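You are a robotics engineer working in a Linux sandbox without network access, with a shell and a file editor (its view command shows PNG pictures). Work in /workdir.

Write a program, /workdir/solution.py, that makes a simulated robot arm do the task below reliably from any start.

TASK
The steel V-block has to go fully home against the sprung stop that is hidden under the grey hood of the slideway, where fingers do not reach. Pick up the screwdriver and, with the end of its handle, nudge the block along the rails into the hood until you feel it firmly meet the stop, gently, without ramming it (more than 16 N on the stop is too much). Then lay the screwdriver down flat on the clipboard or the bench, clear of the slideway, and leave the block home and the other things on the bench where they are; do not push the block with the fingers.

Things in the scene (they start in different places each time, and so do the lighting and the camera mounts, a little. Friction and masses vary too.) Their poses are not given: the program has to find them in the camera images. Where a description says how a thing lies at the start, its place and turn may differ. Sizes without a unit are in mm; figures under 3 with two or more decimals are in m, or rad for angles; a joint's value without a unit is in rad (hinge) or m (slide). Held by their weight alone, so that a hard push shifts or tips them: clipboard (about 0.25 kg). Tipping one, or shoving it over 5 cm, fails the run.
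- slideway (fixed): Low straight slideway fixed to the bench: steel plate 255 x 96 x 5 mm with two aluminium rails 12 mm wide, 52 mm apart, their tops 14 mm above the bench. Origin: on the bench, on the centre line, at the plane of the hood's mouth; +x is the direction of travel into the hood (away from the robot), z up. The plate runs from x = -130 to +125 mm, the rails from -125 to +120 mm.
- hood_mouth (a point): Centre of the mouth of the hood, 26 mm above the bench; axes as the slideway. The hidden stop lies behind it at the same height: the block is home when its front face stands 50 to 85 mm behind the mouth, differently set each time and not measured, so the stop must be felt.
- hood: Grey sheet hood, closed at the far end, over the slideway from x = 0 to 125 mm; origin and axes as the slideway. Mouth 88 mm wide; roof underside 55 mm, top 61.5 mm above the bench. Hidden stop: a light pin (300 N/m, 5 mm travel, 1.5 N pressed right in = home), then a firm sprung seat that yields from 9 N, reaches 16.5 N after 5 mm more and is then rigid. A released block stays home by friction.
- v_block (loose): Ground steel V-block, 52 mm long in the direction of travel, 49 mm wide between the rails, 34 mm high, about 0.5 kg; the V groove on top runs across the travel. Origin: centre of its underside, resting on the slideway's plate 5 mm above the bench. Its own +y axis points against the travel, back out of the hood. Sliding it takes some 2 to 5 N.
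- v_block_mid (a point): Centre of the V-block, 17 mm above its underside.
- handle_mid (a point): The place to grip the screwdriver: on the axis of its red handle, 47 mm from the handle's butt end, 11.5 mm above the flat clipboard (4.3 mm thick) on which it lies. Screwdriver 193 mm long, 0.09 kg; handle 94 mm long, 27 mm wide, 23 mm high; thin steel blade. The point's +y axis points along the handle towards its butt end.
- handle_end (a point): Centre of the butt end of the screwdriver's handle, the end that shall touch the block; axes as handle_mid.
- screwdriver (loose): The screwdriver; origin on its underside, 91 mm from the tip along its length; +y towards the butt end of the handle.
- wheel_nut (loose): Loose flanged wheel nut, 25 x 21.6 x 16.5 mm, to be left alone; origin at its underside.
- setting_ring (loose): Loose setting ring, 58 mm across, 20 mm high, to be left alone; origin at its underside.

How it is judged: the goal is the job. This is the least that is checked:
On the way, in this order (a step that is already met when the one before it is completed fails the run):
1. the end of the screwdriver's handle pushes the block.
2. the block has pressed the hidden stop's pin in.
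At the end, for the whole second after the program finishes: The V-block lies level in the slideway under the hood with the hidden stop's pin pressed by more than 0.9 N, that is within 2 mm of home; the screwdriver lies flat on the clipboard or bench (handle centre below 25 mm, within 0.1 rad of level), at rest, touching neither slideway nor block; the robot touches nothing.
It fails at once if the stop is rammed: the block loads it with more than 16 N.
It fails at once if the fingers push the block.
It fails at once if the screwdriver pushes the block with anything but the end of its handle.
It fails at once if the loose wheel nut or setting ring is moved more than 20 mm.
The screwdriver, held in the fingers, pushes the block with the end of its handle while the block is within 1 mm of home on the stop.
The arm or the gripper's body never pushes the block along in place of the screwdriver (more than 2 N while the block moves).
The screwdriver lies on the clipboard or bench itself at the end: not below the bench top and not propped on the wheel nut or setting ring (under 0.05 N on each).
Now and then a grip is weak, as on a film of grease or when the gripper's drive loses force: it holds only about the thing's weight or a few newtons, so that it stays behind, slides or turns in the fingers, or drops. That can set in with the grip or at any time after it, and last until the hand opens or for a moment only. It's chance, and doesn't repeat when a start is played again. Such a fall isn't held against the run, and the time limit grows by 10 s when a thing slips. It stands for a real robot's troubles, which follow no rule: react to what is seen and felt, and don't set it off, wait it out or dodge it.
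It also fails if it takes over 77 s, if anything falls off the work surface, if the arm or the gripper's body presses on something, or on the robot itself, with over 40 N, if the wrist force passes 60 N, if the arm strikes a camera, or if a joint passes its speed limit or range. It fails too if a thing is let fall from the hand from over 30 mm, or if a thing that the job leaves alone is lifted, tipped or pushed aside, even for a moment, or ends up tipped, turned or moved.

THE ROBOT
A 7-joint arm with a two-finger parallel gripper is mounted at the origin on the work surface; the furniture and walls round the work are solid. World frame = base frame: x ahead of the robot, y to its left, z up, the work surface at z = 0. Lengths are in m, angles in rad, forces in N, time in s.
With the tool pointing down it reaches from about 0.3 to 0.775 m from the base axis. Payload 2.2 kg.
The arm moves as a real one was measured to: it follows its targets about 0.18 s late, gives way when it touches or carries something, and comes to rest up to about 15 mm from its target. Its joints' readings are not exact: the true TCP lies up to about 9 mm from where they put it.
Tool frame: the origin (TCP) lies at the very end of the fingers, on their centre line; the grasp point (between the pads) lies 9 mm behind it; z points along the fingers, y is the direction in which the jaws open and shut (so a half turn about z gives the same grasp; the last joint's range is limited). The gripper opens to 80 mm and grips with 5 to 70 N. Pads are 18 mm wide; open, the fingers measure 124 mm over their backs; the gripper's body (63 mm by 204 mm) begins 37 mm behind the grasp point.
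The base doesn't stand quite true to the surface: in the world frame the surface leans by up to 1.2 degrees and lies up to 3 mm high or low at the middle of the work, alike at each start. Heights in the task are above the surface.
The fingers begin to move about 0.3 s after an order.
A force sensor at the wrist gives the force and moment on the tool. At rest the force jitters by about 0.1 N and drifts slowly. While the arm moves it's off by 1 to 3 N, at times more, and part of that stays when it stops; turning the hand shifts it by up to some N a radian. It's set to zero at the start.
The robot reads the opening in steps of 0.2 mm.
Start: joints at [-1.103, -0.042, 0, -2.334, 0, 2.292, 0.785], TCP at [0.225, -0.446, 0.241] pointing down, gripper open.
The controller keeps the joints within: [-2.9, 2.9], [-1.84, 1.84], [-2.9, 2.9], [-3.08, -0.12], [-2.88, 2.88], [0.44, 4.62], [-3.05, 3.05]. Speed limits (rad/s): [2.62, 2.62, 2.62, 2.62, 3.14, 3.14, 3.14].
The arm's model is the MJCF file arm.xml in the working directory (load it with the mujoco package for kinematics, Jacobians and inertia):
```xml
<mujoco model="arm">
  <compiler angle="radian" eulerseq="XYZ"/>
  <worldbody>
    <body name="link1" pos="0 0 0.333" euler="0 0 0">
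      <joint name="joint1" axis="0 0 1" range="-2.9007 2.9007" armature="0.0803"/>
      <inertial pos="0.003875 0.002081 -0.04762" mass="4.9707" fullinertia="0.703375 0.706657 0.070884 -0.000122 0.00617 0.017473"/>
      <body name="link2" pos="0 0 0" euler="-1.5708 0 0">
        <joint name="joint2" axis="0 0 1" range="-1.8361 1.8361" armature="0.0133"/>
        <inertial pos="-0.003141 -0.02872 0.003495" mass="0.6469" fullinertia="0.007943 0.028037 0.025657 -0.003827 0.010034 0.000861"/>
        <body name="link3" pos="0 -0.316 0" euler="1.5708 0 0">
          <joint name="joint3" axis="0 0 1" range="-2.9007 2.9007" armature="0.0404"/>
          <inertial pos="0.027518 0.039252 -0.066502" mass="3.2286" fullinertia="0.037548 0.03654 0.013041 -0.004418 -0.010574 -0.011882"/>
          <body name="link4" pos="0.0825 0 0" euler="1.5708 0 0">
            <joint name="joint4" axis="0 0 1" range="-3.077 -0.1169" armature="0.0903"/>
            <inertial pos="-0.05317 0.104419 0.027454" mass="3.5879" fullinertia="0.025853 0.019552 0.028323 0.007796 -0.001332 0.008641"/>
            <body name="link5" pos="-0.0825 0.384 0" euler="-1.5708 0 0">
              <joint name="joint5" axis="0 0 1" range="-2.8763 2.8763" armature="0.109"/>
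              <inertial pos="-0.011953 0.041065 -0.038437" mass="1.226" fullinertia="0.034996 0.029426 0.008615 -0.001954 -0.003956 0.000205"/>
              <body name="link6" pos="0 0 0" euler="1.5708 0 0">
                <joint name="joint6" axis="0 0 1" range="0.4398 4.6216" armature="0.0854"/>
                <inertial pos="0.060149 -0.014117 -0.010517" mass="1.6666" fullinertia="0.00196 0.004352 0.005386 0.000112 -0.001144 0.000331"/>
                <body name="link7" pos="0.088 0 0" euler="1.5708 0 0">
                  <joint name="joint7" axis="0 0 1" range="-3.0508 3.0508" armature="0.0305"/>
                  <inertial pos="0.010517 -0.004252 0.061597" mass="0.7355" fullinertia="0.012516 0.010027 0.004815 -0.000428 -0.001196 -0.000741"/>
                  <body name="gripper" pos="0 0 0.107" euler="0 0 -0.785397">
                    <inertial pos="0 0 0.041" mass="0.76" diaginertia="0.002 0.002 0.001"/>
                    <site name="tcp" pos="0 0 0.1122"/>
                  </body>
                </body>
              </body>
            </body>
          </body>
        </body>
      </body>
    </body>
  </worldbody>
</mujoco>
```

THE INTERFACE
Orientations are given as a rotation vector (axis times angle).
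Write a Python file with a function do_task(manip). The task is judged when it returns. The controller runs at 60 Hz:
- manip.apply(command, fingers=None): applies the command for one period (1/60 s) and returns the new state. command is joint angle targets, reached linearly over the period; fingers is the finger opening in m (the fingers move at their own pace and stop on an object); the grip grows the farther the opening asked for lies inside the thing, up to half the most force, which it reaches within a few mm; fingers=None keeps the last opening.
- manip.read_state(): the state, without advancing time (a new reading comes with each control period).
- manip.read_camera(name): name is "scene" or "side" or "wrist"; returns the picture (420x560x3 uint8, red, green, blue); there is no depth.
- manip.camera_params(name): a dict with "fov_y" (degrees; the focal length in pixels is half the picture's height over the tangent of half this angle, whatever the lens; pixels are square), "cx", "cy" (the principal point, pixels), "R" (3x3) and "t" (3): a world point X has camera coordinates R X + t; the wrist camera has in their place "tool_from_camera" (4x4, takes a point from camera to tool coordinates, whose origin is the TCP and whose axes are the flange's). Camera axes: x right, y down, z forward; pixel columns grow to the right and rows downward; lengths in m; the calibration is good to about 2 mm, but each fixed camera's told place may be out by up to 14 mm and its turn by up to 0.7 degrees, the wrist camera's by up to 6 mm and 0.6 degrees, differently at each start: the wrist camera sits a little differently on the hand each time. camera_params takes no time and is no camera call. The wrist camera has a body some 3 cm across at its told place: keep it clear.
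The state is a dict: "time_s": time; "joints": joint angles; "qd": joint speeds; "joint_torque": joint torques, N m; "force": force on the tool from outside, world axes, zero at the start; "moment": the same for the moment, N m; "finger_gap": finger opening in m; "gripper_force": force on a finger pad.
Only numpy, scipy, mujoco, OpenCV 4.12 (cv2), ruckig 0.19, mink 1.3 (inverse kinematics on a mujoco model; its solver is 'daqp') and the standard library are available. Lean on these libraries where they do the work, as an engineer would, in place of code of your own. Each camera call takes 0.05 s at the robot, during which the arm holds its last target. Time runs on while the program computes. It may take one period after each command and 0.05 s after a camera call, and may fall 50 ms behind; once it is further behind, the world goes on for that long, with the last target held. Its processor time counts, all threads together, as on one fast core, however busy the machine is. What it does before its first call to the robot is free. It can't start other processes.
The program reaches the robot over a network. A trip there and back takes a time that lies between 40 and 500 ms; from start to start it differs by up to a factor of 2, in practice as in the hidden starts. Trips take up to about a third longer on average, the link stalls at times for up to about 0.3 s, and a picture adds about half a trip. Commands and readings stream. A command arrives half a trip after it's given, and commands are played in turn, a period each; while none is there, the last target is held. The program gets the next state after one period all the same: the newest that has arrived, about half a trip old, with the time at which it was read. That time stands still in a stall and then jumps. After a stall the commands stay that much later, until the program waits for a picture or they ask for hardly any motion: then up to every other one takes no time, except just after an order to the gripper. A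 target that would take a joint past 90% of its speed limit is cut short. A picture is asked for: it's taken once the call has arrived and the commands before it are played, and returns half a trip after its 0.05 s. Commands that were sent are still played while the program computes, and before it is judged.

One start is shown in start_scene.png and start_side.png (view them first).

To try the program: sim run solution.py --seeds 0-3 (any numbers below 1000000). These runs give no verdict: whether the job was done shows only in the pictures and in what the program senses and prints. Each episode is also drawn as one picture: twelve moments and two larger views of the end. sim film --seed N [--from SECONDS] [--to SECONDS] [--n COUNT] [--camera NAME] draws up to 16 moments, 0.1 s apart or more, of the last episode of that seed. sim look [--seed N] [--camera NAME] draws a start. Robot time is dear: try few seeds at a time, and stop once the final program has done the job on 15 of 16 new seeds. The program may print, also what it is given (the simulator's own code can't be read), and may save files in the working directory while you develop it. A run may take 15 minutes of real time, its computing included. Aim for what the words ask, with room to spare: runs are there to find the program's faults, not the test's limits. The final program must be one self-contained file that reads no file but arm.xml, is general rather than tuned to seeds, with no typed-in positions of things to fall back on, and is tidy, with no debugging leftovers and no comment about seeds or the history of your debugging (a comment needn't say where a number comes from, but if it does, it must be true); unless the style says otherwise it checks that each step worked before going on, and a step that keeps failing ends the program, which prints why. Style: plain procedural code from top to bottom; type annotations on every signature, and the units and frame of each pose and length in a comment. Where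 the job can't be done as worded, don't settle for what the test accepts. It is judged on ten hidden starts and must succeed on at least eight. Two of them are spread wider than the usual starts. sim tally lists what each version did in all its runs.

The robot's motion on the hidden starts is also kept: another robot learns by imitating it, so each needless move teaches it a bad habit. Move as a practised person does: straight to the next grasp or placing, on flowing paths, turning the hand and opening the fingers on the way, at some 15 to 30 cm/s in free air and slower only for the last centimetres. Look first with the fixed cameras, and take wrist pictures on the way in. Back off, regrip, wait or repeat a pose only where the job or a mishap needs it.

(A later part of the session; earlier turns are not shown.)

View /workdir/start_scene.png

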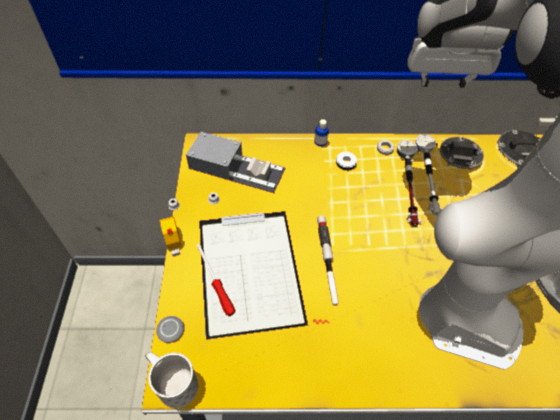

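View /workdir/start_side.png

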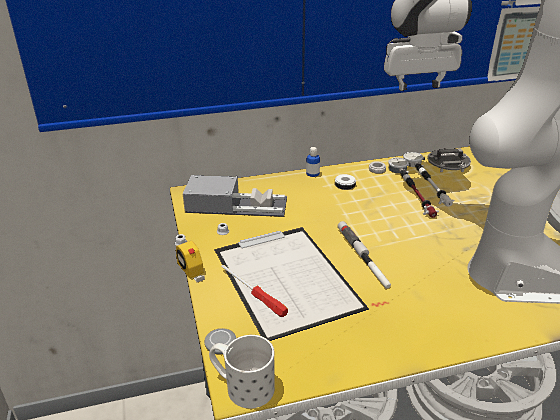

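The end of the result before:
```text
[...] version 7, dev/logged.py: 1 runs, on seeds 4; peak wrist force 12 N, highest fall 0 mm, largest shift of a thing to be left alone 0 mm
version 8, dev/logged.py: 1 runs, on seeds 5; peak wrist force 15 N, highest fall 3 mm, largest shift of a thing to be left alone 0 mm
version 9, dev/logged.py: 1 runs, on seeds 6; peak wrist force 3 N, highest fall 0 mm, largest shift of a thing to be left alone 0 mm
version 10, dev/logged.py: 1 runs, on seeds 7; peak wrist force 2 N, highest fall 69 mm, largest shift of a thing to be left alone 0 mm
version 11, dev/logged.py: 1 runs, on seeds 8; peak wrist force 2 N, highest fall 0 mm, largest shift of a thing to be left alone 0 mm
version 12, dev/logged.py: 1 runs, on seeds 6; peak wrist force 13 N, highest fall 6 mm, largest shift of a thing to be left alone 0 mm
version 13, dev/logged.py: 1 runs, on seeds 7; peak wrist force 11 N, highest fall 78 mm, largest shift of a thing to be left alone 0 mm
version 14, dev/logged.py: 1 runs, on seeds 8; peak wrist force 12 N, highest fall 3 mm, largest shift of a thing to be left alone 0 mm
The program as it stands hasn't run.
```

```bash
cd /workdir && sed -n 280,650p solution.py
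```

```text
def pad_edges(gap: float) -> np.ndarray:
    """Outline of the black finger pads at an opening, as the wrist camera sees it; m, hand frame."""
    y = gap / 2
    return np.vstack([edge((0.0067, y + 0.001, 0.0009), (0.0067, y + 0.009, 0.0009), (1, 0, 0), 6),
                      edge((-0.0095, y + 0.0015, 0.0167), (-0.0095, y + 0.007, 0.0167), (-1, 0, 0), 4),
                      edge((-0.0042, y - 0.0003, 0.0007), (-0.0068, y - 0.0003, 0.0016), (0, -1, 0), 5),
                      edge((-0.0095, y, 0.011), (-0.0095, y, 0.015), (0, -1, 0), 3)])


def slideway_edges() -> np.ndarray:
    """Sides and ends of the rails and the plate, and rims of the rails' screws; m, slideway frame."""
    screws = [edge(*[(x + side * 0.003, 0.032, 0.014)] * 2, (side, 0, 0), 1)
              for x in (-0.105, -0.055, -0.015) for side in (-1, 1)]
    return np.vstack([edge((-0.120, 0.038, 0.014), (-0.010, 0.038, 0.014), (0, -1, 0), 12),
                      edge((-0.120, 0.026, 0.014), (-0.090, 0.026, 0.014), (0, 1, 0), 4),
                      edge((-0.125, 0.048, 0.005), (-0.015, 0.048, 0.005), (0, 1, 0), 10),
                      edge((-0.125, 0.028, 0.014), (-0.125, 0.036, 0.014), (1, 0, 0), 4),
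                      edge((-0.130, 0.026, 0.005), (-0.130, 0.046, 0.005), (-1, 0, 0), 5), *screws])


def search_edges(view: View, light: np.ndarray, pose: np.ndarray, edges: np.ndarray, grid: list) -> np.ndarray:
    """The pose (m, view's frame) with the best contrast across the edges, of a grid of x, y, z and yaw offsets."""
    offsets = np.stack(np.meshgrid(*grid), -1).reshape(-1, 4)
    turns = Rotation.from_euler("z", offsets[:, 3]).as_matrix().transpose(0, 2, 1)
    centre = edges[:, :3].mean(0)
    sides = []
    for straddle in (0.0018, -0.0018):  # m
        points = (edges[:, :3] + straddle * edges[:, 3:] - centre) @ turns + centre + offsets[:, None, :3]
        sides.append(sample(light, project(view, transform(pose, points))))
    best = offsets[np.nansum(np.clip(sides[0] - sides[1], -0.6, 0.6), axis=1).argmax()]
    return pose @ frame(centre + best[:3], best[3]) @ frame(-centre)


def fit_edges(view: View, light: np.ndarray, pose: np.ndarray, edges: np.ndarray,
              spread: np.ndarray) -> tuple[np.ndarray, float]:
    """A nearly right pose (m, view's frame) refined on the edges, and the share of those in sight that then fit.

    spread is how far x, y, z (m) and yaw, pitch, roll (rad) are expected to change.
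    """
    centre = edges[:, :3].mean(0)
    change = np.zeros(6)

    def moved(by: np.ndarray) -> np.ndarray:
        return pose @ frame(centre + by[:3], *by[3:]) @ frame(-centre)

    def misfit(by: np.ndarray) -> np.ndarray:
        across = ((project(view, transform(moved(by), edges[:, :3])) - found) * normals).sum(1)
        return np.append(across[seen], 0.7 * by / spread)

    for reach in (6, 3):  # pixels
        pixels = project(view, transform(moved(change), edges[:, :3]))
        normals = project(view, transform(moved(change), edges[:, :3] + 1e-3 * edges[:, 3:])) - pixels
        normals /= np.linalg.norm(normals, axis=1, keepdims=True)
        steps = np.arange(-reach - 1, reach + 1.1, 0.25)
        profiles = np.exp(sample(light, pixels[:, None] + steps[:, None] * normals[:, None]))
        slopes = np.nan_to_num(profiles[:, 8:] - profiles[:, :-8])
        seen = slopes.max(1) > 0.12 * profiles.mean(1)
        found = pixels + steps[4:-4][slopes.argmax(1), None] * normals
        fit = least_squares(misfit, change, x_scale=spread, loss="soft_l1", f_scale=0.7, max_nfev=8)
        change = fit.x
    visible = np.isfinite(profiles).all(1).sum()
    return moved(change), float(np.sum(abs(fit.fun[:-6]) < 1.3) / max(visible, len(edges) / 2))


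def calibrate_camera(view: View, gap: float) -> np.ndarray:
    """Pose of the wrist camera (m, hand frame), corrected by where it sees the pads at a finger opening (m)."""
    light = cv2.GaussianBlur(log_brightness(view.image), (0, 0), 0.8)
    edges, shifts = pad_edges(gap), np.arange(-0.008, 0.0081, 0.001)
    pads = search_edges(view, light, np.eye(4), edges, [shifts, shifts, shifts[::2], [0]])
    pads, share = fit_edges(view, light, pads, edges, np.array([0.003, 0.003, 0.003, 0.004, 0.004, 0.004]))
    return np.linalg.inv(pads) @ view.pose if share > 0.5 else view.pose


def red_mask(image: np.ndarray) -> np.ndarray:
    """Red things, with their borders put halfway between their own colour and that of their surroundings."""
    core = (redness(cv2.blur(image, (3, 3))) > 0.25).astype(np.uint8)
    inner, outer = cv2.erode(core, np.ones((3, 3))), 1 - cv2.dilate(core, np.ones((7, 7)))
    own, ground = (cv2.blur(image * part[..., None], (11, 11))
                   / (cv2.blur(part.astype(np.float32), (11, 11))[..., None] + 1e-6) for part in (inner, outer))
    nearer = cv2.transform((image - own) ** 2 - (image - ground) ** 2, np.ones((1, 3))) < 0
    return inner | (nearer & cv2.dilate(inner, np.ones((7, 7))) & (1 - outer))


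def handle_outline(view: View, pose: np.ndarray) -> np.ndarray:
    """Pixels of those corners of the handle, at a pose (m, view's frame), that lie on its silhouette."""
    corners = project(view, transform(pose, HANDLE_CORNERS))
    along = corners[0].mean(0) - corners[-1].mean(0)
    across = corners @ [-along[1], along[0]]
    rings = np.arange(len(corners))
    ends = [corners[ring][np.argsort(sign * corners[ring] @ along)[-2:]] for ring, sign in ((0, 1), (-1, -1))]
    return np.vstack([corners[rings, across.argmax(1)][1:-1], corners[rings, across.argmin(1)][1:-1], *ends])


def hood_mask(view: View, slideway: np.ndarray) -> np.ndarray:
    """Pixels covered by the hood's roof, for a pose of the slideway (m, view's frame)."""
    roof = [[x, y, z] for x in (-0.007, 0.125) for y in (-0.05, 0.05) for z in (0.055, 0.063)]  # m, slideway frame
    corners = np.clip(project(view, transform(slideway, roof)), -1e4, 1e4).astype(np.int32)
    return cv2.fillConvexPoly(np.zeros(view.image.shape[:2], np.uint8), cv2.convexHull(corners), 1)


def fit_handle(view: View, hidden: np.ndarray, guesses: list[np.ndarray],
               spread: np.ndarray) -> tuple[np.ndarray, float]:
    """Pose of the handle (m, view's frame) that fits its red silhouette, and their overlap, 0 to 1.

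    Hidden pixels are ignored. The guesses are tried in turn until one leads to a close fit;
    spread is how far x, y, z (m) and yaw, pitch, roll (rad) are expected to differ from them.
    """
    red = red_mask(view.image)
    best = (guesses[0], 0.0)
    if red.sum() < 500:
        return best
    outside = cv2.distanceTransform(1 - red, cv2.DIST_L2, 5) - cv2.distanceTransform(red, cv2.DIST_L2, 5)
    outside = cv2.GaussianBlur(outside - 0.5 * np.sign(outside) - 0.15, (0, 0), 1.2)  # pixels
    outside[hidden > 0] = np.nan

    def misfit(change: np.ndarray, guess: np.ndarray) -> np.ndarray:
        outline = handle_outline(view, guess @ frame(change[:3], *change[3:]))
        return np.append(np.nan_to_num(sample(outside, outline)), 0.7 * change / spread)

    for guess in guesses:
        change = least_squares(misfit, np.zeros(6), args=(guess,), x_scale=spread, loss="soft_l1", max_nfev=25).x
        pose = guess @ frame(change[:3], *change[3:])
        corners = project(view, transform(pose, HANDLE_CORNERS)).round().astype(np.int32)
        drawn = np.zeros_like(red)
        for ring in range(len(corners) - 1):
            cv2.fillConvexPoly(drawn, cv2.convexHull(corners[ring:ring + 2].reshape(-1, 2)), 1)
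        either = (drawn | (red & cv2.dilate(drawn, np.ones((61, 61))))) & (1 - hidden)
        best = max(best, (pose, float((drawn & red & either).sum() / max(either.sum(), 1))), key=lambda fit: fit[1])
        if best[1] > 0.92:
            break
    return best


def rail_light(view: View) -> np.ndarray:
    """Log brightness of a wrist picture; NaN where the handle is in the way."""
    light = cv2.GaussianBlur(log_brightness(view.image), (0, 0), 0.8)
    red = (redness(cv2.blur(view.image, (3, 3))) > 0.25).astype(np.uint8)
    light[cv2.dilate(red, np.ones((5, 5))) > 0] = np.nan
    return light


def fit_slideway(view: View, light: np.ndarray, guess: np.ndarray) -> tuple[np.ndarray, float]:
    """Pose of the slideway (m, world frame) from a guess within 4 cm, and the share of its edges that fit."""
    edges, shifts = slideway_edges(), np.arange(-0.04, 0.0401, 0.002)
    pose, heights = guess, np.linspace(-0.018, 0.018, 7)
    for _ in range(3):
        pose = search_edges(view, light, pose, edges, [[0], shifts, heights[1::2], np.linspace(-0.12, 0.12, 9)])
        pose = search_edges(view, light, pose, edges, [shifts, [-0.001, 0, 0.001], heights, [0]])
        pose, share = fit_edges(view, light, pose, edges, np.array([0.005, 0.005, 0.008, 0.03, 0.02, 0.02]))
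        if share > 0.8:
            break
        pose = frame(pose[:3, 3], angles(pose)[0])
    return pose, share


def find_block(view: View, light: np.ndarray, slideway: np.ndarray) -> float | None:
    """Slideway x (m) of the block's rear face, where its bright top begins after the dark plate; None if unseen."""
    xs = np.arange(-0.135, -0.005, 0.001)

    def strip(ys: Any, z: float) -> np.ndarray:
        points = np.array([[[x, y, z] for y in ys] for x in xs])  # m, slideway frame
        return np.ma.masked_invalid(sample(light, project(view, transform(slideway, points))))

    profile = np.ma.median(strip(np.linspace(-0.018, 0.018, 13), 0.039), axis=1).filled(np.nan)
    windows = np.lib.stride_tricks.sliding_window_view(profile, 14)
    rises = np.nan_to_num(windows[:, 7:].mean(1) - windows[:, :7].mean(1))
    first = np.argmax(rises > 0.6 * rises.max())
    edge_index = first + rises[first:first + 8].argmax()
    plate = np.percentile(strip((-0.043, 0.043), 0.005).compressed(), 85)
    if rises.max() < 0.25 or np.nanmedian(profile[:edge_index + 5]) > plate + 0.25:
        return None
    return float(xs[edge_index + 7])


# ---------------------------------------------------------------- moving the arm

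def hand_pose(arm: mink.Configuration) -> np.ndarray:
    """Pose of the hand, m, world frame."""
    return arm.get_transform_frame_to_world("tcp", "site").as_matrix() @ TOOL_IN_HAND


def connect(manip: Any) -> Rig:
    """Load the arm's model and read the robot's first state."""
    model = mujoco.MjModel.from_xml_path("arm.xml")
    model.jnt_range[6] = [-2.95, 2.95]  # rad; leaves room for the friction and trim terms
    planned, measured = mink.Configuration(model), mink.Configuration(model)
    state = manip.read_state()
    planned.update(state["joints"])
    measured.update(state["joints"])
    return Rig(manip, state, planned, measured, mink.Configuration(model), deque([planned.q] * 70, maxlen=70),
               *np.zeros((3, 7)), TOOL_IN_HAND @ manip.camera_params("wrist")["tool_from_camera"])


def solve_joints(rig: Rig, pose: np.ndarray, start: np.ndarray, rounds: int = 6,
                 straighten: bool = False) -> np.ndarray:
    """Joint angles (rad) near `start` for a pose of the hand (m, world frame).

    With `straighten`, the hand's sideways lean is shared between the elbow's swing and the forearm's roll.
    """
    tasks = [mink.FrameTask("tcp", "site", position_cost=1.0, orientation_cost=0.3, lm_damping=0.3)]
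    tasks[0].set_target(mink.SE3.from_matrix(pose @ TOOL_IN_HAND))
    if straighten:
        tasks.append(mink.PostureTask(rig.spare.model, cost=np.array([0, 0, 0.01, 0, 0.01, 0, 0]), gain=0.5))
        tasks[1].set_target(np.zeros(7))
    limits = [mink.ConfigurationLimit(rig.spare.model)]
    rig.spare.update(start)
    for _ in range(rounds):
        rig.spare.integrate_inplace(mink.solve_ik(rig.spare, tasks, 1.0, "daqp", damping=1e-4, limits=limits), 1.0)
    return rig.spare.q


def choose_joints(rig: Rig, pose: np.ndarray) -> np.ndarray:
    """A comfortable set of joint angles (rad) for a downward pose of the hand (m, world frame)."""
    bearing = np.arctan2(pose[1, 3], pose[0, 3])
    wrist = (bearing + np.pi / 4 - angles(pose)[0] + np.pi) % (2 * np.pi) - np.pi
    choices = []
    for turn in [wrist] + [-wrist] * bool(abs(wrist) > 2.4):
        start = np.array([bearing, 0.4, 0, -2.2, 0, 2.6, np.clip(turn, -2.9, 2.9)])
        joints = solve_joints(rig, pose, solve_joints(rig, pose, start, 15, straighten=True), 3)
        if np.allclose(hand_pose(rig.spare), pose, atol=0.01):
            choices.append(joints)
    if not choices:
        raise StepFailed(f"the hand cannot reach {pose[:3, 3].round(3)}")
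    return min(choices, key=lambda joints: np.hypot(joints[2], joints[4]) + 0.1 * abs(joints - rig.planned.q).max())


def step(rig: Rig, joints: np.ndarray, fingers: float | None = None, give: np.ndarray | None = None) -> None:
    """One control period towards joint angles (rad), countering the arm's lag, inertia, friction and sag.

    Along the world direction `give` the arm is left soft: errors there are not trimmed away.
    """
    rig.planned.update(joints)
    acceleration = (joints - rig.course[-1]) / SMOOTHING ** 2 - 2 * rig.velocity / SMOOTHING
    rig.velocity += acceleration * PERIOD
    rig.course.append(rig.course[-1] + rig.velocity * PERIOD)
    motion = np.tanh(rig.velocity / 0.01)
    rig.rubbing += (np.sign(motion) - rig.rubbing) * abs(motion) * PERIOD / 0.07

    # The reading answers a command of a round trip ago, or an older one after a stall of the link.
    answered = np.array(rig.course)[:-1 - round(rig.trip / PERIOD)][-24:]
    due = answered[np.linalg.norm(answered - rig.state["joints"], axis=1).argmin()]
    error = due - rig.state["joints"]
    jacobian = rig.planned.get_frame_jacobian("tcp", "site")  # tool frame
    if give is not None:
        direction = np.append(give @ (hand_pose(rig.planned) @ TOOL_IN_HAND)[:3, :3], np.zeros(3))
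        error -= np.linalg.pinv(jacobian) @ direction * (direction @ jacobian @ error)
    slow = 1 / (1 + (abs(joints - answered[-1]).max() / 0.06) ** 4)
    rig.trim = np.clip(rig.trim + TRIM_GAIN * PERIOD * (slow * error - 3 * (1 - slow) * rig.trim), -0.12, 0.12)

    stiffness = JOINT_STIFFNESS + TCP_STIFFNESS * jacobian[:3].T @ jacobian[:3]
    torque = rig.planned.get_inertia_matrix() @ acceleration + JOINT_FRICTION * rig.rubbing
    command = rig.course[-1] + LAG * rig.velocity + np.linalg.solve(stiffness, torque) + rig.trim
    rig.state = rig.manip.apply(np.append(command[:6], np.clip(command[6], -3.02, 3.02)), fingers)
    rig.measured.update(rig.state["joints"])


def hold(rig: Rig, seconds: float, fingers: float | None = None, until: Callable[[], bool] = bool) -> None:
    """Stay in place for a time, or until a condition is met."""
    for _ in range(round(seconds / PERIOD)):
        step(rig, rig.planned.q, fingers)
        if until():
            break


def follow(rig: Rig, knots: list[np.ndarray], speed: float, end_speed: float = 0.0, fingers: float | None = None,
           until: Callable[[], bool] = bool, give: np.ndarray | None = None) -> bool:
    """Move along a smooth curve past sets of joint angles (rad) to the last; False if `until` stopped it."""
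    degree = min(3, len(knots))
    curve = BSpline(np.pad(np.linspace(0, 1, len(knots) - degree + 2), degree, "edge"), [rig.planned.q, *knots], degree)
    shares = np.linspace(0, 1, 120)
    places = []  # m, world frame
    for joints in curve(shares):
        rig.spare.update(joints)
        places.append(rig.spare.data.site("tcp").xpos.copy())
    strides = np.linalg.norm(np.diff(np.hstack([places, TURN_LEVER * curve(shares)]), axis=0), 4, axis=1)
    lengths = np.append(0, np.cumsum(np.maximum(strides, np.linalg.norm(np.diff(places, axis=0), axis=1))))

    limits, timing = ruckig.InputParameter(1), ruckig.Trajectory(1)
    limits.current_position, limits.current_velocity = [0.0], [min(rig.speed, np.sqrt(0.3 * lengths[-1]))]
    limits.target_position, limits.target_velocity = [lengths[-1]], [end_speed]
    limits.max_velocity, limits.max_acceleration, limits.max_jerk = [speed], [0.6], [6.0]
    ruckig.Ruckig(1).calculate(limits, timing)
    rig.speed = 0.0
    for time in np.arange(PERIOD, timing.duration + PERIOD, PERIOD):
        covered = timing.at_time(min(time, timing.duration))[0][0]
        step(rig, curve(np.interp(covered, lengths, shares)), fingers, give)
        if until():
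            return False
    rig.speed = end_speed
    return True


def glide(rig: Rig, poses: list[np.ndarray], speed: float, end_speed: float = 0.0, fingers: float | None = None,
          until: Callable[[], bool] = bool, give: np.ndarray | None = None) -> bool:
    """Move the hand past nearby poses (m, world frame) to the last; False if `until` stopped it."""
    knots = [rig.planned.q]
    for pose in poses:
        knots.append(solve_joints(rig, pose, knots[-1]))
    return follow(rig, knots[1:], speed, end_speed, fingers, until, give)


def travel(rig: Rig, goal: np.ndarray, fingers: float | None = None, end_speed: float = 0.0,
           until: Callable[[], bool] = bool) -> bool:
    """Arc over the clutter to a pose of the hand (m, world frame), turning while up; False if `until` stopped it."""
    start = hand_pose(rig.planned)
    way = goal[:3, 3] - start[:3, 3]
    if np.linalg.norm(way[:2]) < 0.06 and start[:3, 0] @ goal[:3, 0] > 0.9:
        return glide(rig, [goal], TRAVEL_SPEED, end_speed, fingers, until)
    # A low hand rises before it turns; a high one first heads straight for the goal, away from the wall.
    if start[2, 3] > CARRY_HEIGHT:
        leaving = [frame(0.3 * way) @ start]
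    else:
        leaving = [at_height(start, height) for height in (0.1, CARRY_HEIGHT + 0.01) if height > start[2, 3] + 0.01]
    knots = [solve_joints(rig, pose, rig.planned.q) for pose in leaving]
    arrival = choose_joints(rig, goal)
    if goal[2, 3] < CARRY_HEIGHT - 0.04:
        knots.append(solve_joints(rig, at_height(goal, CARRY_HEIGHT - 0.015), arrival))
    knots.append(arrival)
    return follow(rig, knots, TRAVEL_SPEED, end_speed, fingers, until)


def take_picture(rig: Rig, name: str) -> np.ndarray:
    """A camera's picture; the rig's state is brought up to its time."""
    image = rig.manip.read_camera(name).astype(np.float32)
    rig.state = rig.manip.read_state()
    rig.measured.update(rig.state["joints"])
    return image


def fixed_view(rig: Rig, name: str) -> View:
    """View of a fixed camera, world frame."""
    params = rig.manip.camera_params(name)
    image = take_picture(rig, name)
    pose = np.linalg.inv(np.vstack([np.column_stack([params["R"], params["t"]]), [0, 0, 0, 1]]))
    return View(image, lens_matrix(params, len(image)), pose)


def hand_view(rig: Rig) -> View:
    """View of the wrist camera, hand frame."""
    image = take_picture(rig, "wrist")
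    return View(image, lens_matrix(rig.manip.camera_params("wrist"), len(image)), rig.camera)


def above_palm(view: View) -> View:
    """A wrist view (hand frame) without its lowest rows, which the gripper's body may cover."""
    last_row = project(view, np.array([-0.012, 0, 0.0167]))[1]
    return View(view.image[:round(last_row)], view.lens, view.pose)


def in_world(rig: Rig, view: View) -> View:
    """The wrist view just taken (hand frame), put in the world frame."""
    return View(view.image, view.lens, hand_pose(rig.measured) @ view.pose)


def settle(rig: Rig) -> None:
    """Let the arm all but stop, so that a picture matches the joint readings."""
    def still() -> bool:
        speed = np.linalg.norm(rig.measured.get_frame_jacobian("tcp", "site")[:3] @ rig.state["qd"])
        left = np.linalg.norm(hand_pose(rig.measured)[:3, 3] - hand_pose(rig.planned)[:3, 3])
        return speed < 0.025 and left < 0.008 and abs(rig.state["qd"]).max() < 0.12

    hold(rig, 1.2, until=still)


def hand_empty(rig: Rig) -> bool:
    """Whether the closed fingers have nothing between them."""
    return rig.state["finger_gap"] < EMPTY_GAP


def feels(rig: Rig, force: float) -> Callable[[], bool]:
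    """A test of whether something pushes the hand up by that force (N) more than it does now."""
```

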